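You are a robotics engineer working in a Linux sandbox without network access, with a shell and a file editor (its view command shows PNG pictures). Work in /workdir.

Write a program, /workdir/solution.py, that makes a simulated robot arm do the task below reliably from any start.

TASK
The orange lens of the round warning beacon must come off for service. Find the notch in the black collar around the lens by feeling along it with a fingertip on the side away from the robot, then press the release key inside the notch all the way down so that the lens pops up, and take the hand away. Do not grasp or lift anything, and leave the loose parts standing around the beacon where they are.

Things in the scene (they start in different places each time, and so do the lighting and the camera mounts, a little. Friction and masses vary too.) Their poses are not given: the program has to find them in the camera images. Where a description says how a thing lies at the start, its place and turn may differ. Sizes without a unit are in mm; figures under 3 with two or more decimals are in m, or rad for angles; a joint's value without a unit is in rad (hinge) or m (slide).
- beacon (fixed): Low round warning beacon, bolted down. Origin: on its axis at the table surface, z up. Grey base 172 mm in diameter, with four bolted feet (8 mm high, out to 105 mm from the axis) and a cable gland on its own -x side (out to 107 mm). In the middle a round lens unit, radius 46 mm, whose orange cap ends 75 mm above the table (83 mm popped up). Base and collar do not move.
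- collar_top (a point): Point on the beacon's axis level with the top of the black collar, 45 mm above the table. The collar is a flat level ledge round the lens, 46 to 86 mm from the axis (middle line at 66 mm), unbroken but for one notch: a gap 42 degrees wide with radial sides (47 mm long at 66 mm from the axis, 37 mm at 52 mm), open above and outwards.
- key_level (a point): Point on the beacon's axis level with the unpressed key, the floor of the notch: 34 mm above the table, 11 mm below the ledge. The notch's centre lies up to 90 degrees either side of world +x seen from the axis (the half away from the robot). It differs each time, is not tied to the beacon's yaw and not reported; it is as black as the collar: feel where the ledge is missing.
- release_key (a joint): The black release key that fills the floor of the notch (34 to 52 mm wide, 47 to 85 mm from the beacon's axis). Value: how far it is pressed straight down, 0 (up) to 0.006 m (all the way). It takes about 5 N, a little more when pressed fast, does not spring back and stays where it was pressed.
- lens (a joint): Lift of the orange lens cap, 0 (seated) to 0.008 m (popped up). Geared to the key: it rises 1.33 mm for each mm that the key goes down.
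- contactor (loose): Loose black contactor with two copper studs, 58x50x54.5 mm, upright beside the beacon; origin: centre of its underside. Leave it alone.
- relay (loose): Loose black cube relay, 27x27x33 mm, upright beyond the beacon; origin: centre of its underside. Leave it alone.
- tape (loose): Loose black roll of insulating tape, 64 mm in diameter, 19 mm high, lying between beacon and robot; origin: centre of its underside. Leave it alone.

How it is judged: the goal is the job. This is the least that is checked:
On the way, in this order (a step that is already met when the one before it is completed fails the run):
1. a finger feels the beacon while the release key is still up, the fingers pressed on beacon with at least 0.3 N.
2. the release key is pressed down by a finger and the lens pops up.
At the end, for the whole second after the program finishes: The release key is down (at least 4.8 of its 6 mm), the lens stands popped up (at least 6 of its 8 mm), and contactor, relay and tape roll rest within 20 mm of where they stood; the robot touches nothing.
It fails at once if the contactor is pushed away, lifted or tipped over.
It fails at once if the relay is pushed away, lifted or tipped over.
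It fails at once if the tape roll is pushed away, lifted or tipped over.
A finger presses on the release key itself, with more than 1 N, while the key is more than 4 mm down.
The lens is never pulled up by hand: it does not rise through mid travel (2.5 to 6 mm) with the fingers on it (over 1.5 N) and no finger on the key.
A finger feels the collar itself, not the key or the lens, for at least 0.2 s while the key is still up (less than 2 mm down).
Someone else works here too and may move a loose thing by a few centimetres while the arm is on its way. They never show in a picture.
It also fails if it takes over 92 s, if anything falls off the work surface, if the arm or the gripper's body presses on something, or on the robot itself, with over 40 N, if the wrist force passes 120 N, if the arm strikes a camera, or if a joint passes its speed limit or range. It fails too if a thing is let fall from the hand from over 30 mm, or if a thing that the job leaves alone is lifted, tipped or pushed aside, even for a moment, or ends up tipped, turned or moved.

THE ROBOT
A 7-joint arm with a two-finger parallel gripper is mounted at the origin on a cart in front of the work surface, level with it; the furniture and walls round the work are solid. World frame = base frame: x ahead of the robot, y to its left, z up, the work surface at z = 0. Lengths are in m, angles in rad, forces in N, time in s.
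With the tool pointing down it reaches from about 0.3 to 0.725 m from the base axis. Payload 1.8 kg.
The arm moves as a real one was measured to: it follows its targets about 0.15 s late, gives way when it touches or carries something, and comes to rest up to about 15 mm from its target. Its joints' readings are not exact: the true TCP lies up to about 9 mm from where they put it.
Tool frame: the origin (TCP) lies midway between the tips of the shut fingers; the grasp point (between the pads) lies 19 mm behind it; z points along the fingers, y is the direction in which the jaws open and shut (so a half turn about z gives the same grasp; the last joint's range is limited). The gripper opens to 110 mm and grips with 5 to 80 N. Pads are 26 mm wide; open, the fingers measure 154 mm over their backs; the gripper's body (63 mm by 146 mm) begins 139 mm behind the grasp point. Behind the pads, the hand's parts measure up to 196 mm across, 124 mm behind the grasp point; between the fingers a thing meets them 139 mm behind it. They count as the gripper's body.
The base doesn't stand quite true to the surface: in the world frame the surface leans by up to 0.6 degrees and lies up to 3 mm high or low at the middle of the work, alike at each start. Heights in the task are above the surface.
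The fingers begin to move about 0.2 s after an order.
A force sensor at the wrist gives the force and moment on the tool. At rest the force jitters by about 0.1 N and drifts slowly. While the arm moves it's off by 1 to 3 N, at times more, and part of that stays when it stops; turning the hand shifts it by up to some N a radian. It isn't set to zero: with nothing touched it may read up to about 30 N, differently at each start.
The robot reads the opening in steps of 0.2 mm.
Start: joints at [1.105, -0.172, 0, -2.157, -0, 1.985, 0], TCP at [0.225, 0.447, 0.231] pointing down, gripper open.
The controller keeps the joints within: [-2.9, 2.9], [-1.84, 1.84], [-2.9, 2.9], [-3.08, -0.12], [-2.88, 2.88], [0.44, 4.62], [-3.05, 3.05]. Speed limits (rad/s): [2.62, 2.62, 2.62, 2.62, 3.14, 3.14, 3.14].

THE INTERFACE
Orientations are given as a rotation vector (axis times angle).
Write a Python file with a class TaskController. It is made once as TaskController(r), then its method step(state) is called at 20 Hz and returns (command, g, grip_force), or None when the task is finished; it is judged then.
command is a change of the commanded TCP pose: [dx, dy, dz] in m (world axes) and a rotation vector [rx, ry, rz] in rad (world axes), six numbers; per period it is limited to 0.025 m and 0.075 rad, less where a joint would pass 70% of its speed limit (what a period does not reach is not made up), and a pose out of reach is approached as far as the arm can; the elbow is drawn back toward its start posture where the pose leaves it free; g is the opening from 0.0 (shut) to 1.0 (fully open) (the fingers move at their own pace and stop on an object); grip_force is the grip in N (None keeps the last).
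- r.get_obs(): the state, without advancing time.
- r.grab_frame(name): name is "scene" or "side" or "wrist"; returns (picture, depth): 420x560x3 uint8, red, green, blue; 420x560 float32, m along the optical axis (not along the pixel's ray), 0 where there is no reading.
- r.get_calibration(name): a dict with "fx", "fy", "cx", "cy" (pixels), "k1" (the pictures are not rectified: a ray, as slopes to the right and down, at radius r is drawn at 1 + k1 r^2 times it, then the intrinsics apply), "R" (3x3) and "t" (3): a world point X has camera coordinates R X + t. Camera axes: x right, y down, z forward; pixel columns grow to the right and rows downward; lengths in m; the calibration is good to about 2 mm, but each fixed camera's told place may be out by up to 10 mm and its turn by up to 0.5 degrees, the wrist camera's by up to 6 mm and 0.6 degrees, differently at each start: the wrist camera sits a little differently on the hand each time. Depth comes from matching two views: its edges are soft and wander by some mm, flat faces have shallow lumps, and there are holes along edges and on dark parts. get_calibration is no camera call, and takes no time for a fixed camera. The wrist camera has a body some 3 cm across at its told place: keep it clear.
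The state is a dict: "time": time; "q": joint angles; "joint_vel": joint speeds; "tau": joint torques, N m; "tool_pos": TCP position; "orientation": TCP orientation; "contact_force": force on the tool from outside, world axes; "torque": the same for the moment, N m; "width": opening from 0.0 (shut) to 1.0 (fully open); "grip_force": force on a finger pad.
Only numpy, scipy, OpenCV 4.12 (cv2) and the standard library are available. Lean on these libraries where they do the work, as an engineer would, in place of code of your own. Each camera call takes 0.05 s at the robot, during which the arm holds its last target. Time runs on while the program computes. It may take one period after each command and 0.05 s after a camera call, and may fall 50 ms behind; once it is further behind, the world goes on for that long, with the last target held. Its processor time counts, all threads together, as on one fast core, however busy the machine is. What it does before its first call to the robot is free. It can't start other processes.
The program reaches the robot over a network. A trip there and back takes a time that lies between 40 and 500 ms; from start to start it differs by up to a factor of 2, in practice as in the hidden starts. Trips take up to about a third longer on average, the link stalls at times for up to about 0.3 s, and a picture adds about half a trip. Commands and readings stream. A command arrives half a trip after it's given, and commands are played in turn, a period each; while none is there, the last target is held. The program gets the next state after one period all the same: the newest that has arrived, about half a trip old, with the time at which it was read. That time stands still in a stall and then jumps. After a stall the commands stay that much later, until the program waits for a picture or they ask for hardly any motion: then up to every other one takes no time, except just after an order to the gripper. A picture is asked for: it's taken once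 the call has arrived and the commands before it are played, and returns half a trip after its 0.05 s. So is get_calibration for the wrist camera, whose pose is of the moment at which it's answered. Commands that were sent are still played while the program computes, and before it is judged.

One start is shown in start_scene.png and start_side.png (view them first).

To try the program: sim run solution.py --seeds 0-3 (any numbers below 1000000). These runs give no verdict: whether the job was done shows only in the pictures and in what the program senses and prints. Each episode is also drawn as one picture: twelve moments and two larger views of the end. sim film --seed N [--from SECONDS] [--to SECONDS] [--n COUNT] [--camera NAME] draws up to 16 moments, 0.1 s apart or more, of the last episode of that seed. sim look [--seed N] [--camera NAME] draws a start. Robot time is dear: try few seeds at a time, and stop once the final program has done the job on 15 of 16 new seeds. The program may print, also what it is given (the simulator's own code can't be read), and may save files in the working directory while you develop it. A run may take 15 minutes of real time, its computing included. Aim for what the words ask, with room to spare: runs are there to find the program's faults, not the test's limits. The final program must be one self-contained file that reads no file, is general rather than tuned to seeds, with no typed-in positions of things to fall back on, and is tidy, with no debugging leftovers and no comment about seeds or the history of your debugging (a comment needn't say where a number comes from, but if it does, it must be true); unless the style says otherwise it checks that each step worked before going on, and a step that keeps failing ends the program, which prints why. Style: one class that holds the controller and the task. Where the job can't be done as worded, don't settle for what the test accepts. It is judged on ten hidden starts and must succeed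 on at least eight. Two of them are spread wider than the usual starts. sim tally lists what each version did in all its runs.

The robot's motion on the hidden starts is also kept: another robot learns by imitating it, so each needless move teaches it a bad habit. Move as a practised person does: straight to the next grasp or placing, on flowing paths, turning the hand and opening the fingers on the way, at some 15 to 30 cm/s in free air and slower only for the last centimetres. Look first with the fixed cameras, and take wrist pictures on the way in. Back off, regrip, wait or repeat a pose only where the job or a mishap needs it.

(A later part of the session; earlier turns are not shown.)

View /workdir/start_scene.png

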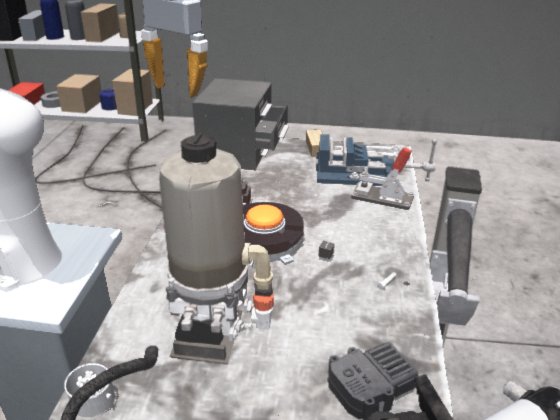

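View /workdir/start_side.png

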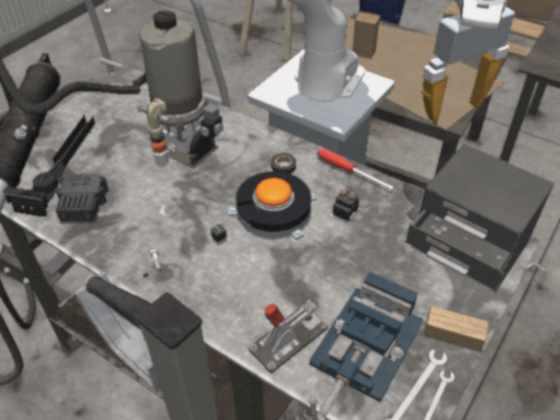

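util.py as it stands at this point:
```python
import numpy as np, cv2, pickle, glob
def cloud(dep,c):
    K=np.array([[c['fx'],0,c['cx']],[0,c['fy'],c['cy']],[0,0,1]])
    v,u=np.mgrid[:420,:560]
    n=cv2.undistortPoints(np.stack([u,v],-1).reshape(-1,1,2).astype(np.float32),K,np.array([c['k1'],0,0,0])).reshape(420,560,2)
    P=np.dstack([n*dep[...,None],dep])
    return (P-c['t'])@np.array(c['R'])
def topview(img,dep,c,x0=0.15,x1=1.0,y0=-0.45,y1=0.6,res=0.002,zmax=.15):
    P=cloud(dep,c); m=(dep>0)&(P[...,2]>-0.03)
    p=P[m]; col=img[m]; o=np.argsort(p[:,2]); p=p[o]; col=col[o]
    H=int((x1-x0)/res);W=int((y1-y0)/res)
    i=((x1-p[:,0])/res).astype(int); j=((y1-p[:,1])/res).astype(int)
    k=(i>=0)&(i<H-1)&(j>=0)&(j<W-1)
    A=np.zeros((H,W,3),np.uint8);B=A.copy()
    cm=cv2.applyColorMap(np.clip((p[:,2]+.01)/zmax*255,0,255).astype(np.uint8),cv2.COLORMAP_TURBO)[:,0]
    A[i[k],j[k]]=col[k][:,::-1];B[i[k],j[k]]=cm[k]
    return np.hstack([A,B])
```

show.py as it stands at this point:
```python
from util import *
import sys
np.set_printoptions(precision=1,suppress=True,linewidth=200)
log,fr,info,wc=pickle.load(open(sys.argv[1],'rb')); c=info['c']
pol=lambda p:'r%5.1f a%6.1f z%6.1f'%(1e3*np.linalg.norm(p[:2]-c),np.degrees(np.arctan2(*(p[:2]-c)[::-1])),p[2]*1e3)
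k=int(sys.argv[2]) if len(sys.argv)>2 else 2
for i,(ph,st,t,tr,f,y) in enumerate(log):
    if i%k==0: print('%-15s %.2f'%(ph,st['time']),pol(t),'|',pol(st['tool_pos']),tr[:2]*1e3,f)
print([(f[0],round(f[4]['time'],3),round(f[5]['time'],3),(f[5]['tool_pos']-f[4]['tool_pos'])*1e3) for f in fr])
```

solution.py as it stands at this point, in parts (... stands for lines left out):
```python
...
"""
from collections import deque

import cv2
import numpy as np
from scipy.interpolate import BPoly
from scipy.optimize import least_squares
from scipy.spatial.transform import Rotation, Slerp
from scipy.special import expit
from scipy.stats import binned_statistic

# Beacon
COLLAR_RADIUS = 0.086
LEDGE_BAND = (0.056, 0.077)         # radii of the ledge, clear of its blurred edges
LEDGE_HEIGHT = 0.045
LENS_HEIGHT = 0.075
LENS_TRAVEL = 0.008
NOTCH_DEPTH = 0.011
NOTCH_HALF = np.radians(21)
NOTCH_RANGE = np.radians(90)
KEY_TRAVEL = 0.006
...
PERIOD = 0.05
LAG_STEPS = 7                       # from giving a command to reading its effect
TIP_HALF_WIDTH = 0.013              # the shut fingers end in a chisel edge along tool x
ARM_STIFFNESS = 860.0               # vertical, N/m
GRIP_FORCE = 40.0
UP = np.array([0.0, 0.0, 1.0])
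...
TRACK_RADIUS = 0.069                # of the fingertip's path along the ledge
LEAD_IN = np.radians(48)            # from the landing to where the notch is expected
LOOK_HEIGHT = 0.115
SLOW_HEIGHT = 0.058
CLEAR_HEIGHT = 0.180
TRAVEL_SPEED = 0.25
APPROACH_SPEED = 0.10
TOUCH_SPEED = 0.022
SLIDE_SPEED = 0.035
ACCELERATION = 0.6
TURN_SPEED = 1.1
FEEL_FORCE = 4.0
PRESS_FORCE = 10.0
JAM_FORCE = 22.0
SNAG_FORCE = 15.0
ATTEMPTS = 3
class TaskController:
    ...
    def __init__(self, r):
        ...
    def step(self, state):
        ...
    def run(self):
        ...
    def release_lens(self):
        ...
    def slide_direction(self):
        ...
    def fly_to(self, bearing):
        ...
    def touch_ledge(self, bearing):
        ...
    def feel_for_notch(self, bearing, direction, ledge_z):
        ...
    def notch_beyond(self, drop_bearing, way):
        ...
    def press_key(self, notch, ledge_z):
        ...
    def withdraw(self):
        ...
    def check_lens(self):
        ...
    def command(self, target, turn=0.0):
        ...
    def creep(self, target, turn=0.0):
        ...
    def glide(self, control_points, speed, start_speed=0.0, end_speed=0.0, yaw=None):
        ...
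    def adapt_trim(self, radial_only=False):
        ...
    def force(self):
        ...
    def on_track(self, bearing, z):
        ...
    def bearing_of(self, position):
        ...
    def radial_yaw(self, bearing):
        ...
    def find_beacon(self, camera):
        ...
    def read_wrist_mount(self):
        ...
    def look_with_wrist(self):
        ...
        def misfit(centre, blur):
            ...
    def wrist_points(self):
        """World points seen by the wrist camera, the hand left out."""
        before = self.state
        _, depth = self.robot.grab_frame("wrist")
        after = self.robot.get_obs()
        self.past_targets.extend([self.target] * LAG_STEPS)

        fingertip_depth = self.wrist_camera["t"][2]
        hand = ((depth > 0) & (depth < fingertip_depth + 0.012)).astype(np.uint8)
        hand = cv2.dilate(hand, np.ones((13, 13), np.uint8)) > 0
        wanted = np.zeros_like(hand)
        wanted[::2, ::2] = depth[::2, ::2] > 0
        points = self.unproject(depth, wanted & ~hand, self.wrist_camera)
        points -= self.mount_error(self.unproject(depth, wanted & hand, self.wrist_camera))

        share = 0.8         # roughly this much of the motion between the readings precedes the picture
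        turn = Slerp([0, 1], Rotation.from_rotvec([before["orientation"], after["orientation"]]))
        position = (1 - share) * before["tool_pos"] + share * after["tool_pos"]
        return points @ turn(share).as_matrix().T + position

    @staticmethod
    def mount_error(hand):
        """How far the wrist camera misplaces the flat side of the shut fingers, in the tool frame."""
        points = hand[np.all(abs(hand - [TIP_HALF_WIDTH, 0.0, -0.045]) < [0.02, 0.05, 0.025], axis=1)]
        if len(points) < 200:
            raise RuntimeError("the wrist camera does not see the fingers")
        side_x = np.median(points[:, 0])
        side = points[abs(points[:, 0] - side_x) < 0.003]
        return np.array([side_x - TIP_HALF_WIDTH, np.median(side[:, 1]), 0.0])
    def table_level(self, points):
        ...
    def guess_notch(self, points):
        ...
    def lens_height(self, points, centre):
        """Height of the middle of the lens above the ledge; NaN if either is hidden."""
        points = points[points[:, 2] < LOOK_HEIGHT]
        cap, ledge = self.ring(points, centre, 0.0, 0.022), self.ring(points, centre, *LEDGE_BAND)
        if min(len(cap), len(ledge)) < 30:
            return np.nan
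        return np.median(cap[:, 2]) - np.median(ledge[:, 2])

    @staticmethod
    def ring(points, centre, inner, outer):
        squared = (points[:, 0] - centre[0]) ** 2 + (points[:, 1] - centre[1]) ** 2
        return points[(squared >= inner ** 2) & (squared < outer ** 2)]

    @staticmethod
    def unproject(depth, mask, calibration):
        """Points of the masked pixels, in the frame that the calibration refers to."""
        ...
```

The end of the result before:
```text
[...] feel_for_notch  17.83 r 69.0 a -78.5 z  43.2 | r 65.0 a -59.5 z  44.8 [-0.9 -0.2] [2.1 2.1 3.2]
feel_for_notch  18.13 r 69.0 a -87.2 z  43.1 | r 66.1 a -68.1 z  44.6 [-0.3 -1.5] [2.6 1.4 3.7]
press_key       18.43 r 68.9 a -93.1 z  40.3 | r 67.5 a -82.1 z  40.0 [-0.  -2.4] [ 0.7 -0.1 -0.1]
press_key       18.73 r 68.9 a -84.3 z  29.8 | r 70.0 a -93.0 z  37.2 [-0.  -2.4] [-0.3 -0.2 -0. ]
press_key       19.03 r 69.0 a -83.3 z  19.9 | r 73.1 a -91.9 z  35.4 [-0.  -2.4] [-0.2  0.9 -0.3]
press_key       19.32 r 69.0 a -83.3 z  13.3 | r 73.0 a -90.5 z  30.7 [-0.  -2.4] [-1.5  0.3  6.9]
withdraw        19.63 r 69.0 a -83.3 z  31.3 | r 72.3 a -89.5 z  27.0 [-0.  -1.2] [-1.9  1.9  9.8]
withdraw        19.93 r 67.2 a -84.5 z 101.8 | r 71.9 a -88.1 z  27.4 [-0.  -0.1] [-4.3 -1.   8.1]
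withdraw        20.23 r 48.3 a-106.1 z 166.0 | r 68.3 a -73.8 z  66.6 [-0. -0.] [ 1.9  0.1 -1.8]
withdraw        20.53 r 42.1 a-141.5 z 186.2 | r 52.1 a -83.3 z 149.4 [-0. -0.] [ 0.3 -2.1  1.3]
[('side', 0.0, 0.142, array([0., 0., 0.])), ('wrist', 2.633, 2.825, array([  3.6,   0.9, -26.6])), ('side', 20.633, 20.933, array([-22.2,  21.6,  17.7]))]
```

```bash
cd /workdir; cat > off2.py <<'E'
from util import *
src=open('solution.py').read()
for fn in sorted(glob.glob('data/r_*.pkl')):
  log,fr,info,wc=pickle.load(open(fn,'rb'))
  for f in fr:
    if f[0]!='wrist': continue
    out=[]
    for sh in ('0.6','0.8','1.0'):
        ns={}; exec(src.replace('share = 0.8 ','share = %s '%sh),ns)
        class R:
            def get_obs(s): return f[5]
            def grab_frame(s,n): return f[1],f[2]
        c=ns['TaskController'](R()); c.state=f[4]; c.wrist_camera=wc; c.centre=info['c0']; c.look_with_wrist(); out.append((c.centre*1e3).round(1))
    print(fn,*out)
E
python3 off2.py
```

```text
data/r_1163.pkl [528.6 191.6] [529.6 191.9] [530.5 192.1]
data/r_40923.pkl [580.2 165.8] [581.8 165.7] [583.3 165.6]
data/r_40923.pkl [585.5 161.6] [584.7 160.6] [584.  159.6]
data/r_41393.pkl [524.  211.7] [524.5 211.7] [525.1 211.6]
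data/r_47448.pkl [472.6 233.8] [472.4 234.7] [472.3 235.7]
data/r_50718.pkl [574.  203.6] [580.  200.3] [586. 197.]
data/r_53343.pkl [529.1 125. ] [530.1 124.2] [531.1 123.4]
data/r_64110.pkl [498.5 254.1] [498.3 254.8] [498.2 255.6]
data/r_69282.pkl [535.7 292.9] [536.  293.8] [536.3 294.7]
```

```bash
cd /workdir; python3 show.py data/r_50718.pkl | tail -1; python3 - <<'E'
s=open('solution.py').read()
def rep(a,b):
    global s
    assert s.count(a)==1,a
    s=s.replace(a,b)
rep('''        before = self.state
        _, depth = self.robot.grab_frame("wrist")
        after = self.robot.get_obs()
''','''        _, depth = self.robot.grab_frame("wrist")
        state = self.robot.get_obs()    # read just after the picture, the hand moving mainly down
''')
a=s.index("\n        share = 0.8"); b=s.index("\n    @staticmethod\n    def mount_error")
s=s[:a]+'''        return points @ Rotation.from_rotvec(state["orientation"]).as_matrix().T + state["tool_pos"]
'''+s[b:]
rep("import Rotation, Slerp","import Rotation")
open('solution.py','w').write(s)
E
cat solution.py; cat solution.py devtail.py > dev.py; sim run dev.py --seeds 6
```

```text
[('side', 0.0, 0.167, array([-0., -0., -0.])), ('wrist', 2.633, 3.058, array([ 33. , -16.4, -58. ])), ('side', 8.317, 8.567, array([-21.1,   7.6,   6.3]))]
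"""Release the lens of a warning beacon: feel along its collar for the notch, press the key in it.

The cameras locate the beacon and choose a stretch of unbroken ledge that leads toward the notch.
The shut fingertips land there and slide along the collar until they sink in; the key is pressed
half a notch beyond the edge that was felt.  Bearings are angles about the beacon's axis from +x.
"""
from collections import deque

import cv2
import numpy as np
from scipy.interpolate import BPoly
from scipy.optimize import least_squares
from scipy.spatial.transform import Rotation
from scipy.special import expit
from scipy.stats import binned_statistic

# Beacon
COLLAR_RADIUS = 0.086
LEDGE_BAND = (0.056, 0.077)         # radii of the ledge, clear of its blurred edges
LEDGE_HEIGHT = 0.045
LENS_HEIGHT = 0.075
LENS_TRAVEL = 0.008
NOTCH_DEPTH = 0.011
NOTCH_HALF = np.radians(21)
NOTCH_RANGE = np.radians(90)
KEY_TRAVEL = 0.006

# Robot
PERIOD = 0.05
LAG_STEPS = 7                       # from giving a command to reading its effect
TIP_HALF_WIDTH = 0.013              # the shut fingers end in a chisel edge along tool x
ARM_STIFFNESS = 860.0               # vertical, N/m
GRIP_FORCE = 40.0
UP = np.array([0.0, 0.0, 1.0])

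# Plan
TRACK_RADIUS = 0.069                # of the fingertip's path along the ledge
LEAD_IN = np.radians(48)            # from the landing to where the notch is expected
LOOK_HEIGHT = 0.115
SLOW_HEIGHT = 0.058
CLEAR_HEIGHT = 0.180
TRAVEL_SPEED = 0.25
APPROACH_SPEED = 0.10
TOUCH_SPEED = 0.022
SLIDE_SPEED = 0.035
ACCELERATION = 0.6
TURN_SPEED = 1.1
FEEL_FORCE = 4.0
PRESS_FORCE = 10.0
JAM_FORCE = 22.0
SNAG_FORCE = 15.0
ATTEMPTS = 3


class TaskController:
    """The task is a generator of commands; a step that did not work raises RuntimeError."""

    def __init__(self, r):
        self.robot = r
        self.state = r.get_obs()
        self.fresh = True                           # False while the link stalls
        self.target = self.start = np.array(self.state["tool_pos"])
        self.commanded = self.target.copy()
        self.trim = np.zeros(3)                     # added to the target to cancel the arm's offset
        self.past_targets = deque([self.target], maxlen=LAG_STEPS)
        self.past_states = deque([self.state], maxlen=14)
        tool_x = Rotation.from_rotvec(self.state["orientation"]).apply([1.0, 0.0, 0.0])
        self.yaw = self.start_yaw = np.arctan2(tool_x[1], tool_x[0])
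        self.force_zero = np.array(self.state["contact_force"])
        self.wrist_camera = None                    # calibration in the tool frame
        self.centre = None                          # beacon's axis (x, y)
        self.expected_notch = 0.0                   # mid-range, until a depth picture hints at it
        self.seated_lens = None                     # (camera, axis, lens height) as first seen
        self.task = self.run()

    def step(self, state):
        self.fresh = state["time"] > self.state["time"]
        self.state = state
        if self.fresh:
            self.past_states.append(state)
        return next(self.task, None)

    # ------------------------------------------------------------------ task

    def run(self):
        if not any(self.find_beacon(camera) for camera in ("side", "scene") * ATTEMPTS):
            print("Giving up: neither fixed camera shows the beacon.")
            return
        self.read_wrist_mount()
        for attempt in range(1, ATTEMPTS + 1):
            try:
                yield from self.release_lens()
                print("The key is down and the lens is up.")
                return
            except RuntimeError as fault:
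                print(f"Attempt {attempt} failed: {fault}.")
                if self.target[2] < LOOK_HEIGHT - 0.005:
                    yield from self.withdraw()
        print(f"Giving up after {ATTEMPTS} attempts.")

    def release_lens(self):
        first_guess, direction = self.expected_notch, self.slide_direction()
        yield from self.fly_to(first_guess - direction * LEAD_IN)
        self.look_with_wrist()
        if abs(self.expected_notch - first_guess) > NOTCH_HALF:
            raise RuntimeError("seen from close by, another stretch of ledge leads to the notch")
        landing = self.expected_notch - direction * LEAD_IN
        ledge_z = yield from self.touch_ledge(landing)
        notch, ledge_z = yield from self.feel_for_notch(landing, direction, ledge_z)
        yield from self.press_key(notch, ledge_z)
        yield from self.withdraw()
        self.check_lens()

    def slide_direction(self):
        """+1 (anticlockwise) or -1: whichever lands nearer the hand, on the beacon's far half."""
        landings = {way: self.expected_notch - way * LEAD_IN for way in (1, -1)}
        allowed = [way for way in landings if abs(landings[way]) < np.radians(75)]
        return min(allowed, key=lambda way: np.linalg.norm(
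            self.on_track(landings[way], LOOK_HEIGHT) - self.target))

    def fly_to(self, bearing):
        """Arc to above the ledge, shutting the fingers and turning their edge to suit the notch."""
        goal = self.on_track(bearing, LOOK_HEIGHT)
        yield from self.glide([goal + 0.07 * UP, goal + 0.05 * UP, goal], TRAVEL_SPEED,
                              end_speed=TOUCH_SPEED, yaw=self.radial_yaw(self.expected_notch))

    def touch_ledge(self, bearing):
        """Come down until the ledge stops the fingertip; returns the height at which it did."""
        goal = self.on_track(bearing, SLOW_HEIGHT)
        for command in self.glide([goal + 0.04 * UP, goal + 0.03 * UP, goal], APPROACH_SPEED,
                                  start_speed=TOUCH_SPEED, end_speed=TOUCH_SPEED):
            yield command
            self.adapt_trim()
        while self.target[2] > LEDGE_HEIGHT - 0.030:
            yield from self.creep(self.target - TOUCH_SPEED * PERIOD * UP)
            self.adapt_trim()
            forces = np.array([state["contact_force"] for state in self.past_states])
            self.force_zero = np.median(forces[:-3], axis=0)
            before, now = self.past_states[-2], self.state
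            sinking = (before["tool_pos"][2] - now["tool_pos"][2]) / (now["time"] - before["time"])
            if forces[-2:, 2].min() - self.force_zero[2] > 2.0 and sinking < 0.4 * TOUCH_SPEED:
                if now["tool_pos"][2] > LEDGE_HEIGHT + 0.015:
                    raise RuntimeError("the fingertip met something above the ledge")
                return now["tool_pos"][2]
        raise RuntimeError("the fingertip did not meet the ledge")

    def feel_for_notch(self, bearing, direction, ledge_z):
        """Slide along the ledge with a light force until the fingertip sinks in.

        Returns the bearing of the notch's centre and the height of the ledge beside it.
        """
        z = ledge_z - FEEL_FORCE / ARM_STIFFNESS
        last_on_ledge = bearing
        ledge_heights = deque([ledge_z] * 3, maxlen=20)
        for way in (direction, -direction):
            while way * bearing < NOTCH_RANGE + NOTCH_HALF:
                tip, force = self.state["tool_pos"], self.force()
                ledge_z = np.median(ledge_heights)
                supported = force[2] > 0.3 * FEEL_FORCE
                if tip[2] < ledge_z - 0.003:
                    return self.notch_beyond(last_on_ledge, way), ledge_z
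                if np.linalg.norm(force[:2]) > SNAG_FORCE:
                    raise RuntimeError("the fingertip caught on something while sliding")
                if tip[2] > ledge_z - 0.001:
                    last_on_ledge = self.bearing_of(tip)
                    if supported:
                        ledge_heights.append(tip[2])
                z += 0.07 * min(force[2] - FEEL_FORCE, 2.0) / ARM_STIFFNESS
                if not supported:
                    z -= 0.4 * TOUCH_SPEED * PERIOD
                # The fingertip trails its target: let it catch up where the notch is expected.
                pace = np.interp(abs(bearing - self.expected_notch), [0.05, 0.15], [0.35, 1.0])
                bearing += way * pace * SLIDE_SPEED * PERIOD / TRACK_RADIUS
                yield from self.creep(self.on_track(bearing, z))
                self.adapt_trim(radial_only=True)
        raise RuntimeError("no notch was felt on the far half of the collar")

    def notch_beyond(self, drop_bearing, way):
        """Notch centre, given where the trailing corner of the fingertip left the ledge."""
        trailing = TIP_HALF_WIDTH * abs(np.sin(self.yaw - drop_bearing))
        return drop_bearing + way * (NOTCH_HALF - trailing / TRACK_RADIUS)

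    def press_key(self, notch, ledge_z):
        """Sink into the middle of the notch and push down until the key is hard on its stop."""
        stop_z = ledge_z - NOTCH_DEPTH - KEY_TRAVEL
        while self.state["tool_pos"][2] > stop_z + 0.001 or self.force()[2] < PRESS_FORCE:
            if np.linalg.norm(self.force()) > JAM_FORCE:
                raise RuntimeError("the fingertip jammed before the key was down")
            if self.state["tool_pos"][2] < stop_z - 0.008 or self.target[2] < stop_z - 0.045:
                raise RuntimeError("the fingertip did not meet the key's stop")
            aside = self.on_track(notch, self.target[2]) - self.target
            aside /= max(1.0, np.linalg.norm(aside) / (SLIDE_SPEED * PERIOD))
            askew = np.arctan(np.tan(notch - self.yaw))
            turn = np.sign(askew) * TURN_SPEED * PERIOD if abs(askew) > NOTCH_HALF else 0.0
            speed = SLIDE_SPEED if self.target[2] > stop_z - KEY_TRAVEL else TOUCH_SPEED
            yield from self.creep(self.target + aside - speed * PERIOD * UP, turn)

    def withdraw(self):
        """Rise straight out of the notch, then draw back a little the way the hand came."""
        above = np.append(self.target[:2], CLEAR_HEIGHT)
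        back = 0.06 * (self.start - above) / np.linalg.norm(self.start - above)
        for command in self.glide([above - 0.05 * UP, above - 0.03 * UP, above + back],
                                  TRAVEL_SPEED, start_speed=APPROACH_SPEED):
            yield command
            self.trim *= 0.7

    def check_lens(self):
        """Confirm with the camera that first saw the lens that it now stands higher."""
        camera, centre, seated = self.seated_lens
        for _ in range(ATTEMPTS):
            _, depth = self.robot.grab_frame(camera)
            points = self.unproject(depth, depth > 0, self.robot.get_calibration(camera))
            if self.lens_height(points, centre) - seated > LENS_TRAVEL / 2:
                return
        raise RuntimeError("the lens is not seen popped up")

    # ---------------------------------------------------------------- motion

    def command(self, target, turn=0.0):
        """The command that moves the target to a position and turns the hand about the vertical."""
        self.target = target
        self.past_targets.append(target)
        self.yaw += turn
        shift = target + self.trim - self.commanded
        self.commanded += shift
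        return np.r_[shift, 0.0, 0.0, turn], 0.0, GRIP_FORCE

    def creep(self, target, turn=0.0):
        """One small step near contact; stands still afterwards until a new reading has come."""
        yield self.command(target, turn)
        while not self.fresh:
            yield self.command(target)

    def glide(self, control_points, speed, start_speed=0.0, end_speed=0.0, yaw=None):
        """Follow the Bezier curve that starts at the present target, turning the hand on the way."""
        curve = BPoly(np.array([self.target, *control_points])[:, None], [0.0, 1.0])
        path = curve(np.linspace(0.0, 1.0, 200))
        pieces = np.linalg.norm(np.diff(path, axis=0), axis=1)
        along = np.r_[0.0, np.cumsum(pieces)]
        speeds = np.sqrt(np.minimum(start_speed ** 2 + 2 * ACCELERATION * along,
                                    end_speed ** 2 + 2 * ACCELERATION * (along[-1] - along)))
        speeds = np.minimum(speeds, speed)
        times = np.r_[0.0, np.cumsum(2 * pieces / (speeds[:-1] + speeds[1:]))]
        first_yaw = self.yaw
        turn = 0.0 if yaw is None else yaw - first_yaw
        steps = int(np.ceil(max(times[-1], 1.5 * abs(turn) / TURN_SPEED) / PERIOD))
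        for share in np.arange(1, steps + 1) / steps:
            position = np.array([np.interp(share * times[-1], times, axis) for axis in path.T])
            eased = share * share * (3 - 2 * share)
            yield self.command(position, first_yaw + eased * turn - self.yaw)

    def adapt_trim(self, radial_only=False):
        """Integrate away the horizontal offset that joint friction leaves between target and tip."""
        error = (self.past_targets[0] - self.state["tool_pos"])[:2]
        if radial_only:
            outward = self.state["tool_pos"][:2] - self.centre
            error = outward * (TRACK_RADIUS / np.linalg.norm(outward) - 1.0)
        self.trim[:2] = np.clip(self.trim[:2] + 0.07 * error, -0.015, 0.015)

    def force(self):
        return self.state["contact_force"] - self.force_zero

    def on_track(self, bearing, z):
        return np.append(self.centre + TRACK_RADIUS * np.array([np.cos(bearing), np.sin(bearing)]), z)

    def bearing_of(self, position):
        return np.arctan2(position[1] - self.centre[1], position[0] - self.centre[0])

    def radial_yaw(self, bearing):
        """Of the two yaws that lay the fingertips' edge along a bearing, the one nearer the start."""
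        return self.start_yaw + np.arctan(np.tan(bearing - self.start_yaw))

    # ------------------------------------------------------------ perception

    def find_beacon(self, camera):
        """Look for an orange cap at lens height with a ledge all round it; True if there is one."""
        picture, depth = self.robot.grab_frame(camera)
        calibration = self.robot.get_calibration(camera)
        points = self.unproject(depth, depth > 0, calibration)
        orange = cv2.inRange(cv2.cvtColor(picture, cv2.COLOR_RGB2HSV), (7, 110, 50), (32, 255, 255))
        cap_like = (orange > 0) & (depth > 0)
        cap_like[depth > 0] &= abs(points[:, 2] - LENS_HEIGHT) < 0.045
        _, labels, stats, _ = cv2.connectedComponentsWithStats(cap_like.astype(np.uint8))
        areas = stats[1:, cv2.CC_STAT_AREA]
        for label in 1 + np.argsort(-areas)[:np.count_nonzero(areas > 150)]:
            cap = self.unproject(depth, labels == label, calibration)
            top = np.percentile(cap[:, 2], 90)
            centre = np.percentile(cap[cap[:, 2] > top - 0.012, :2], [3, 97], axis=0).mean(axis=0)
            ledge = self.ring(points, centre, *LEDGE_BAND)
            level = abs(top - ledge[:, 2] - (LENS_HEIGHT - LEDGE_HEIGHT)) < 0.009
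            if level.sum() > max(200, 0.5 * len(ledge)):
                self.centre = centre
                self.guess_notch(points)
                self.seated_lens = (camera, centre, self.lens_height(points, centre))
                return True
        return False

    def read_wrist_mount(self):
        """Express the wrist camera's calibration in the tool frame, while the arm is at rest."""
        told = self.robot.get_calibration("wrist")
        tool = Rotation.from_rotvec(self.state["orientation"]).as_matrix()
        self.wrist_camera = dict(told, R=told["R"] @ tool,
                                 t=told["t"] + told["R"] @ self.state["tool_pos"])

    def look_with_wrist(self):
        """Measure the beacon's axis against the fingertips, both seen in one wrist picture."""
        points = self.ring(self.wrist_points(), self.centre, 0.0, 0.19)
        points[:, 2] -= self.table_level(points)
        rim = self.ring(points, self.centre, COLLAR_RADIUS - 0.04, COLLAR_RADIUS + 0.04)
        raised = rim[:, 2] > LEDGE_HEIGHT / 2
        if raised.sum() < 200:
            raise RuntimeError("the wrist camera does not see the collar")

        def misfit(centre, blur):
            inside = COLLAR_RADIUS - np.hypot(*(rim[:, :2] - centre).T)
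            return expit(inside / blur) - raised

        centre = self.centre
        for blur in (0.005, 0.001):
            centre = least_squares(misfit, centre, args=(blur,), x_scale=0.01, ftol=1e-4).x
        if np.mean(abs(misfit(centre, 0.001)) > 0.5) > 0.15:
            raise RuntimeError("the collar's rim does not fit the wrist picture")
        self.centre = centre
        self.guess_notch(points)

    def wrist_points(self):
        """World points seen by the wrist camera, the hand left out."""
        _, depth = self.robot.grab_frame("wrist")
        state = self.robot.get_obs()    # read just after the picture, the hand moving mainly down
        self.past_targets.extend([self.target] * LAG_STEPS)

        fingertip_depth = self.wrist_camera["t"][2]
        hand = ((depth > 0) & (depth < fingertip_depth + 0.012)).astype(np.uint8)
        hand = cv2.dilate(hand, np.ones((13, 13), np.uint8)) > 0
        wanted = np.zeros_like(hand)
        wanted[::2, ::2] = depth[::2, ::2] > 0
        points = self.unproject(depth, wanted & ~hand, self.wrist_camera)
        points -= self.mount_error(self.unproject(depth, wanted & hand, self.wrist_camera))
        return points @ Rotation.from_rotvec(state["orientation"]).as_matrix().T + state["tool_pos"]

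    @staticmethod
    def mount_error(hand):
        """How far the wrist camera misplaces the flat side of the shut fingers, in the tool frame."""
        points = hand[np.all(abs(hand - [TIP_HALF_WIDTH, 0.0, -0.045]) < [0.02, 0.05, 0.025], axis=1)]
        if len(points) < 200:
            raise RuntimeError("the wrist camera does not see the fingers")
        side_x = np.median(points[:, 0])
        side = points[abs(points[:, 0] - side_x) < 0.003]
        return np.array([side_x - TIP_HALF_WIDTH, np.median(side[:, 1]), 0.0])

    def table_level(self, points):
        """Height of the table under each point, from a plane through its surface round the beacon."""
        around = self.ring(points, self.centre, 0.125, np.inf)
        if len(around) < 200:
            raise RuntimeError("the wrist camera does not see the table")
        design = np.c_[around[:, :2], np.ones(len(around))]
        plane = np.array([0.0, 0.0, np.percentile(around[:, 2], 40)])
        for tolerance in (0.008, 0.003):
            flat = abs(design @ plane - around[:, 2]) < tolerance
            plane = np.linalg.lstsq(design[flat], around[flat, 2], rcond=None)[0]
        return points[:, :2] @ plane[:2] + plane[2]

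    def guess_notch(self, points):
        """Expect the notch at the stretch of ledge that looks lowest, if any looks low."""
        ledge = self.ring(points, self.centre, *LEDGE_BAND)
        heights, edges, _ = binned_statistic(self.bearing_of(ledge.T), ledge[:, 2], "median",
                                             bins=120, range=(-np.pi, np.pi))
        bearings = (edges[:-1] + edges[1:]) / 2
        low = np.clip((np.nanmedian(heights) - heights) / NOTCH_DEPTH, 0.0, 1.0) - 0.4
        candidates = np.linspace(-NOTCH_RANGE, NOTCH_RANGE, 181)
        scores = (abs(bearings - candidates[:, None]) < NOTCH_HALF) @ np.nan_to_num(low)
        if scores.max() > 1.5:
            self.expected_notch = candidates[scores > 0.9 * scores.max()].mean()

    def lens_height(self, points, centre):
        """Height of the middle of the lens above the ledge; NaN if either is hidden."""
        points = points[points[:, 2] < LOOK_HEIGHT]
        cap, ledge = self.ring(points, centre, 0.0, 0.022), self.ring(points, centre, *LEDGE_BAND)
        if min(len(cap), len(ledge)) < 30:
            return np.nan
        return np.median(cap[:, 2]) - np.median(ledge[:, 2])

    @staticmethod
    def ring(points, centre, inner, outer):
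        squared = (points[:, 0] - centre[0]) ** 2 + (points[:, 1] - centre[1]) ** 2
        return points[(squared >= inner ** 2) & (squared < outer ** 2)]

    @staticmethod
    def unproject(depth, mask, calibration):
        """Points of the masked pixels, in the frame that the calibration refers to."""
        rows, columns = np.nonzero(mask)
        x = (columns - calibration["cx"]) / calibration["fx"]
        y = (rows - calibration["cy"]) / calibration["fy"]
        bend = calibration["k1"] * (x * x + y * y)
        stretch = 1.0 + bend / (1.0 + bend) ** 2
        z = depth[mask]
        return (np.c_[x * z / stretch, y * z / stretch, z] - calibration["t"]) @ calibration["R"]
seed 6: ran (10.27 s)
  peaks (forces smoothed over 0.04 s; joint_speed as a share of its limit): {'wrist_N': 13.7, 'joint_speed': 0.21}
  printed:
    lens 30.3
    mount [-1.1  0.7  0. ]
    centre [0.586 0.197] shift [  0.4 -16.5] notch side 45.0 wrist 43.5
    felt 43.7 pressed at 43.1 r 71.2 ledge 45.1 depth 18.6 [-2.4 -1.2 11.7]
    lens 38.9
    The key is down and the lens is up.
    data/r_50718.pkl
seed 6 drawn, picture: /workdir/pics/film_17_6.png
1 run
```

```bash
cd /workdir; python3 - <<'E'
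s=open('solution.py').read()
def rep(a,b):
    global s
    assert s.count(a)==1,a
    s=s.replace(a,b)
rep('''                print("The key is down and the lens is up.")\n''','')
rep('''        self.check_lens()
''','''        rise = self.check_lens()
        print(f"Done: felt the notch at {np.degrees(notch):.0f} degrees, pressed the key to its stop, "
              f"saw the lens {1000 * rise:.1f} mm higher.")
''')
rep('''"""Confirm with the camera that first saw the lens that it now stands higher."""''','''"""Confirm with the camera that first saw the lens that it has risen; returns by how much."""''')
rep('''            if self.lens_height(points, centre) - seated > LENS_TRAVEL / 2:
                return
''','''            rise = self.lens_height(points, centre) - seated
            if rise > LENS_TRAVEL / 2:
                return rise
''')
open('solution.py','w').write(s)
E
sim run solution.py --seeds 100-107
```

```text
seed 100: ran (9.45 s)
  peaks (forces smoothed over 0.04 s; joint_speed as a share of its limit): {'wrist_N': 13.58, 'joint_speed': 0.19}
  printed:
    Done: felt the notch at 34 degrees, pressed the key to its stop, saw the lens 5.9 mm higher.
seed 101: ran (10.94 s)
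  peaks (forces smoothed over 0.04 s; joint_speed as a share of its limit): {'wrist_N': 14.89, 'joint_speed': 0.4}
  printed:
    Done: felt the notch at -32 degrees, pressed the key to its stop, saw the lens 8.1 mm higher.
seed 102: ran (9.92 s)
  peaks (forces smoothed over 0.04 s; joint_speed as a share of its limit): {'wrist_N': 14.0, 'joint_speed': 0.2}
  printed:
    Done: felt the notch at -7 degrees, pressed the key to its stop, saw the lens 8.3 mm higher.
seed 103: ran (9.99 s)
  peaks (forces smoothed over 0.04 s; joint_speed as a share of its limit): {'wrist_N': 13.06, 'joint_speed': 0.25}
  printed:
    Done: felt the notch at 49 degrees, pressed the key to its stop, saw the lens 7.8 mm higher.
seed 104: ran (10.79 s)
  peaks (forces smoothed over 0.04 s; joint_speed as a share of its limit): {'wrist_N': 14.29, 'joint_speed': 0.49}
  printed:
    Done: felt the notch at -31 degrees, pressed the key to its stop, saw the lens 7.9 mm higher.
seed 105: ran (10.74 s)
  peaks (forces smoothed over 0.04 s; joint_speed as a share of its limit): {'wrist_N': 15.48, 'joint_speed': 0.19}
  printed:
    Done: felt the notch at -6 degrees, pressed the key to its stop, saw the lens 8.7 mm higher.
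seed 106: ran (10.83 s)
  peaks (forces smoothed over 0.04 s; joint_speed as a share of its limit): {'wrist_N': 17.19, 'joint_speed': 0.2}
  printed:
    Done: felt the notch at 46 degrees, pressed the key to its stop, saw the lens 8.2 mm higher.
seed 107: ran (10.83 s)
  peaks (forces smoothed over 0.04 s; joint_speed as a share of its limit): {'wrist_N': 18.02, 'joint_speed': 0.19}
  printed:
    Done: felt the notch at 9 degrees, pressed the key to its stop, saw the lens 8.1 mm higher.
seed 100 drawn, picture: /workdir/pics/film_25_100.png
seed 101 drawn, picture: /workdir/pics/film_25_101.png
seed 102 drawn, picture: /workdir/pics/film_25_102.png
seed 103 drawn, picture: /workdir/pics/film_25_103.png
seed 104 drawn, picture: /workdir/pics/film_25_104.png
seed 105 drawn, picture: /workdir/pics/film_25_105.png
seed 106 drawn, picture: /workdir/pics/film_25_106.png
seed 107 drawn, picture: /workdir/pics/film_25_107.png
8 run
```

```bash
cd /workdir; cat solution.py devtail.py > dev.py; cat >> dev.py <<'E'
    def check_lens(s):
        x=super().check_lens()
        for i in range(3): super().check_lens()
        s.robot.grab_frame('wrist'); return x
E
sim run dev.py --seeds 100; f=$(ls -t data/r_*.pkl|head -1); python3 - $f <<'E'
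from util import *
import sys, solution as S
from scipy.spatial.transform import Rotation as Rot
log,fr,info,wc=pickle.load(open(sys.argv[1],'rb')); T=S.TaskController
for f in fr:
    if f[0]!='wrist': continue
    P=T.unproject(f[2],f[2]>0.24,wc)@Rot.from_rotvec(f[5]['orientation']).as_matrix().T+f[5]['tool_pos']
    L=T.ring(P,info['c'],.058,.078); L=L[L[:,2]<.065]; a=np.arctan2(*(L[:,:2]-info['c']).T[::-1])-info['n']
    k=abs(a)<.22; l=(abs(a)>.5)&(abs(a)<.9); print('key below ledge',k.sum(),l.sum(),1e3*(np.median(L[l,2])-np.median(L[k,2])))
E
```

View /workdir/pics/film_25_104.png

```text
seed 100: ran (10.18 s)
  peaks (forces smoothed over 0.04 s; joint_speed as a share of its limit): {'wrist_N': 13.58, 'joint_speed': 0.19}
  printed:
    lens 32.9
    mount [-4.5 -1.4  0. ]
    centre [0.52  0.197] shift [3.6 0.5] notch side 33.0 wrist 31.5
    felt 33.5 pressed at 34.0 r 70.3 ledge 44.7 depth 18.2 [-1.7 -2.5 11.2]
    lens 38.8
    lens 40.0
    lens 40.6
    lens 40.6
    Done: felt the notch at 34 degrees, pressed the key to its stop, saw the lens 5.9 mm higher.
    data/r_16477.pkl
seed 100 drawn, picture: /workdir/pics/film_26_100.png
1 run
key below ledge 942 1772 10.734601406838602
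key below ledge 631 1216 16.641732588268983
```

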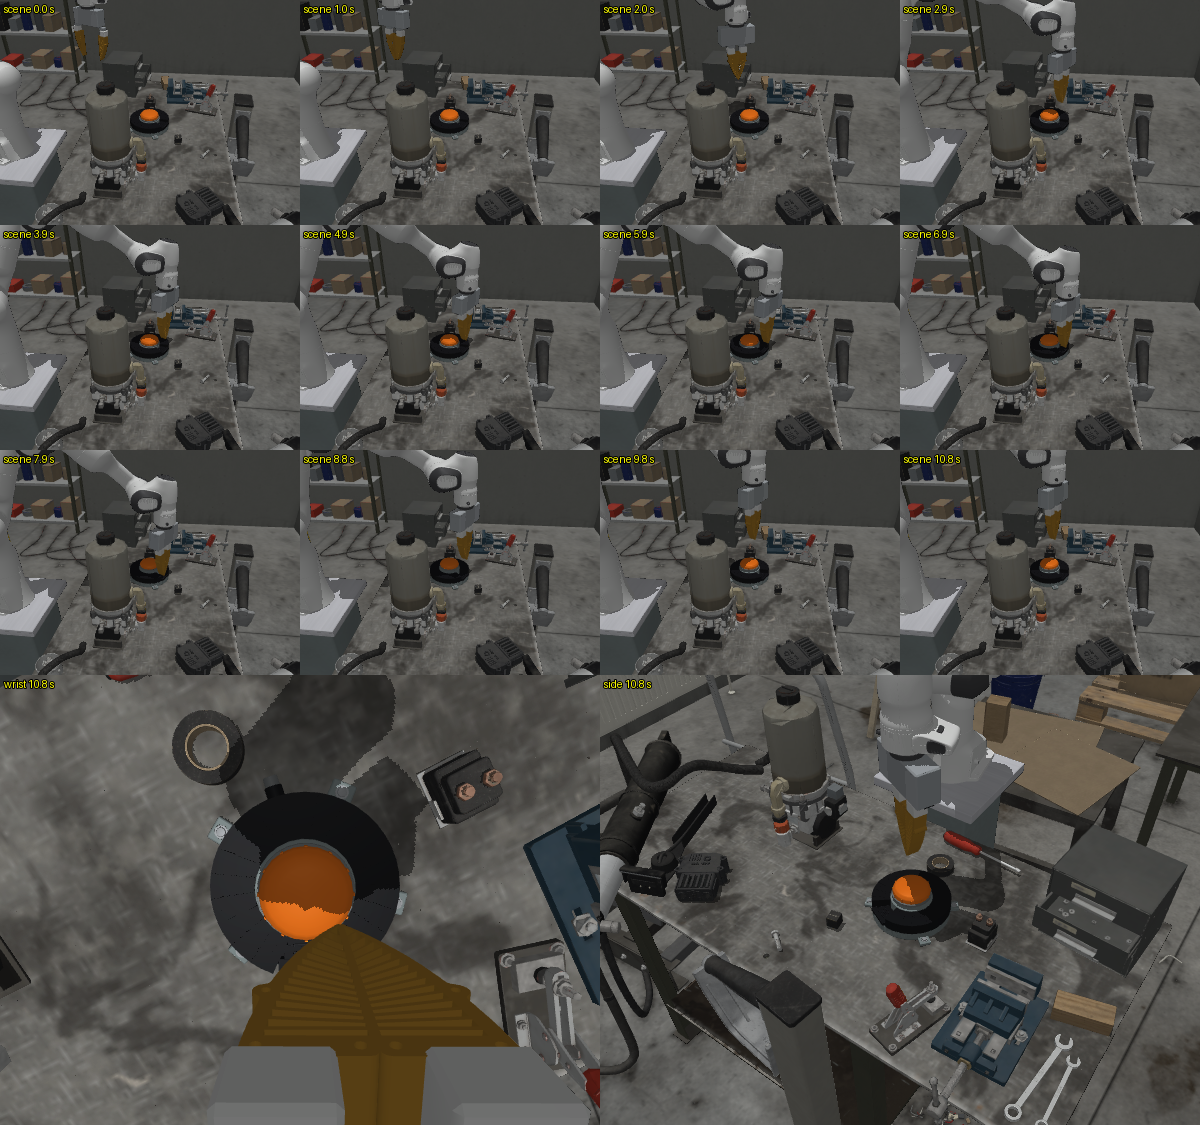

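```bash
cd /workdir; sim run solution.py --seeds 108-115; sim tally; python3 -c "
import cv2,glob,numpy as np
ims=[cv2.resize(cv2.imread(sorted(glob.glob('pics/film_*_%d.png'%s))[0])[775:1000,750:1050],None,fx=1.4,fy=1.4) for s in range(100,116)]
cv2.imwrite('pics/ends.png',(255*(np.vstack([np.hstack(ims[i:i+4]) for i in range(0,16,4)])/255)**.7).astype(np.uint8))"
```

View /workdir/pics/ends.png

```text
seed 108: ran (10.54 s)
  peaks (forces smoothed over 0.04 s; joint_speed as a share of its limit): {'wrist_N': 13.83, 'joint_speed': 0.4}
  printed:
    Done: felt the notch at -37 degrees, pressed the key to its stop, saw the lens 7.6 mm higher.
seed 109: ran (10.05 s)
  peaks (forces smoothed over 0.04 s; joint_speed as a share of its limit): {'wrist_N': 14.26, 'joint_speed': 0.19}
  printed:
    Done: felt the notch at 3 degrees, pressed the key to its stop, saw the lens 10.1 mm higher.
seed 110: ran (11.14 s)
  peaks (forces smoothed over 0.04 s; joint_speed as a share of its limit): {'wrist_N': 14.55, 'joint_speed': 0.42}
  printed:
    Done: felt the notch at -29 degrees, pressed the key to its stop, saw the lens 8.5 mm higher.
seed 111: ran (9.97 s)
  peaks (forces smoothed over 0.04 s; joint_speed as a share of its limit): {'wrist_N': 15.31, 'joint_speed': 0.2}
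  printed:
    Done: felt the notch at 49 degrees, pressed the key to its stop, saw the lens 9.1 mm higher.
seed 112: ran (10.7 s)
  peaks (forces smoothed over 0.04 s; joint_speed as a share of its limit): {'wrist_N': 14.44, 'joint_speed': 0.28}
  printed:
    Done: felt the notch at -78 degrees, pressed the key to its stop, saw the lens 8.2 mm higher.
seed 113: ran (9.71 s)
  peaks (forces smoothed over 0.04 s; joint_speed as a share of its limit): {'wrist_N': 14.69, 'joint_speed': 0.19}
  printed:
    Done: felt the notch at 28 degrees, pressed the key to its stop, saw the lens 9.0 mm higher.
seed 114: ran (9.86 s)
  peaks (forces smoothed over 0.04 s; joint_speed as a share of its limit): {'wrist_N': 15.89, 'joint_speed': 0.2}
  printed:
    Done: felt the notch at 22 degrees, pressed the key to its stop, saw the lens 9.2 mm higher.
seed 115: ran (11.88 s)
  peaks (forces smoothed over 0.04 s; joint_speed as a share of its limit): {'wrist_N': 14.45, 'joint_speed': 0.24}
  printed:
    Done: felt the notch at -98 degrees, pressed the key to its stop, saw the lens 7.2 mm higher.
seed 108 drawn, picture: /workdir/pics/film_34_108.png
seed 109 drawn, picture: /workdir/pics/film_34_109.png
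seed 110 drawn, picture: /workdir/pics/film_34_110.png
seed 111 drawn, picture: /workdir/pics/film_34_111.png
seed 112 drawn, picture: /workdir/pics/film_34_112.png
seed 113 drawn, picture: /workdir/pics/film_34_113.png
seed 114 drawn, picture: /workdir/pics/film_34_114.png
seed 115 drawn, picture: /workdir/pics/film_34_115.png
8 run
version 1, probe0.py: 6 runs, on seeds 0-5; peak wrist force 0 N, highest fall 0 mm, largest shift of a thing to be left alone 0 mm
version 2, probe1.py: 1 runs, on seeds 0; peak wrist force 17 N, highest fall 0 mm, largest shift of a thing to be left alone 0 mm
version 3, dev.py: 3 runs, on seeds 1-3; peak wrist force 17 N, highest fall 0 mm, largest shift of a thing to be left alone 0 mm
version 4, dev.py: 4 runs, on seeds 4-7; peak wrist force 16 N, highest fall 0 mm, largest shift of a thing to be left alone 0 mm
version 5, devA.py: 1 runs, on seeds 5; peak wrist force 15 N, highest fall 0 mm, largest shift of a thing to be left alone 0 mm
version 6, devB.py: 1 runs, on seeds 0; peak wrist force 14 N, highest fall 0 mm, largest shift of a thing to be left alone 0 mm
version 7, dev.py: 1 runs, on seeds 6; peak wrist force 14 N, highest fall 0 mm, largest shift of a thing to be left alone 0 mm
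version 8, solution.py as it stands: 16 runs, on seeds 100-115; peak wrist force 18 N, highest fall 0 mm, largest shift of a thing to be left alone 0 mm
version 9, dev.py: 1 runs, on seeds 100; peak wrist force 14 N, highest fall 0 mm, largest shift of a thing to be left alone 0 mm
```

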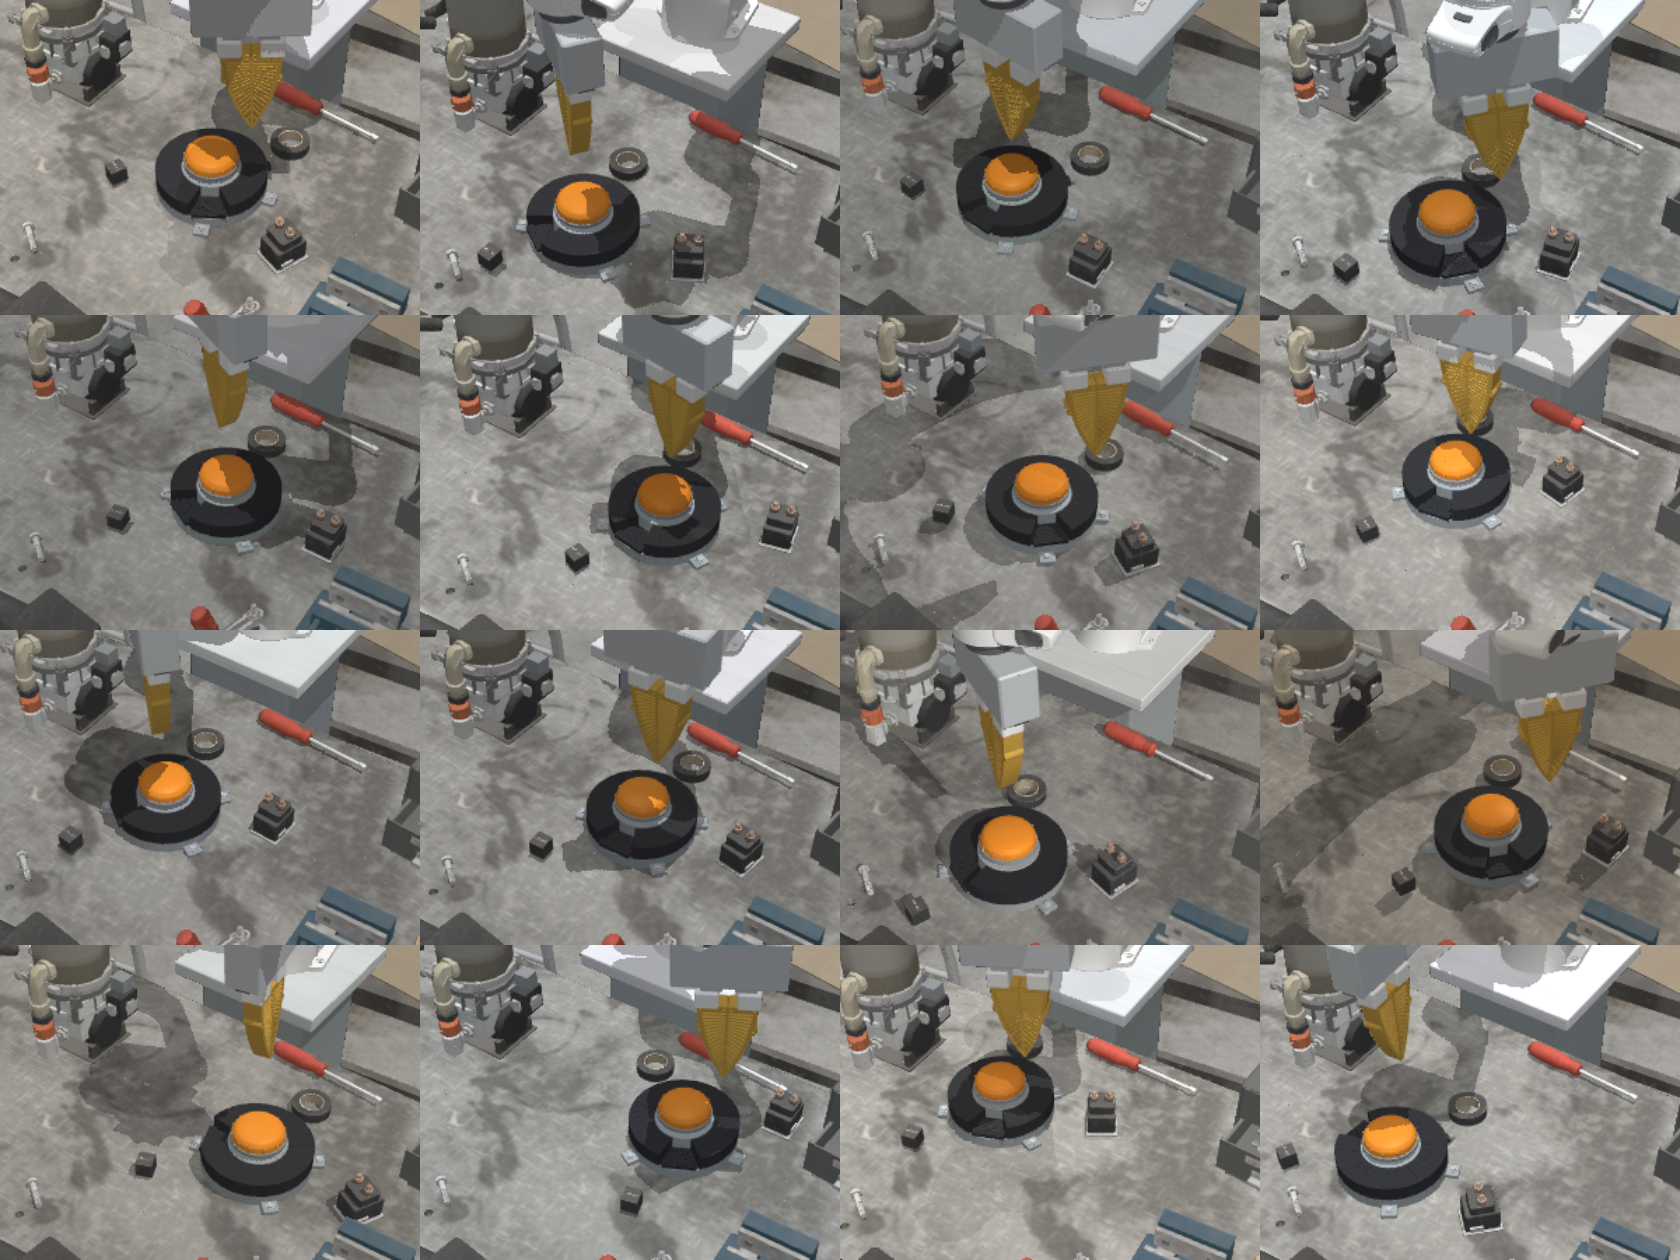

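```bash
cd /workdir; rm -rf data __pycache__ dev.py devA.py devB.py devtail.py probe0.py probe1.py an1.py off.py off2.py show.py util.py; ls; sim tally | grep "as it stands"
```

```text
pics
solution.py
start_scene.png
start_side.png
version 8, solution.py as it stands: 16 runs, on seeds 100-115; peak wrist force 18 N, highest fall 0 mm, largest shift of a thing to be left alone 0 mm
```

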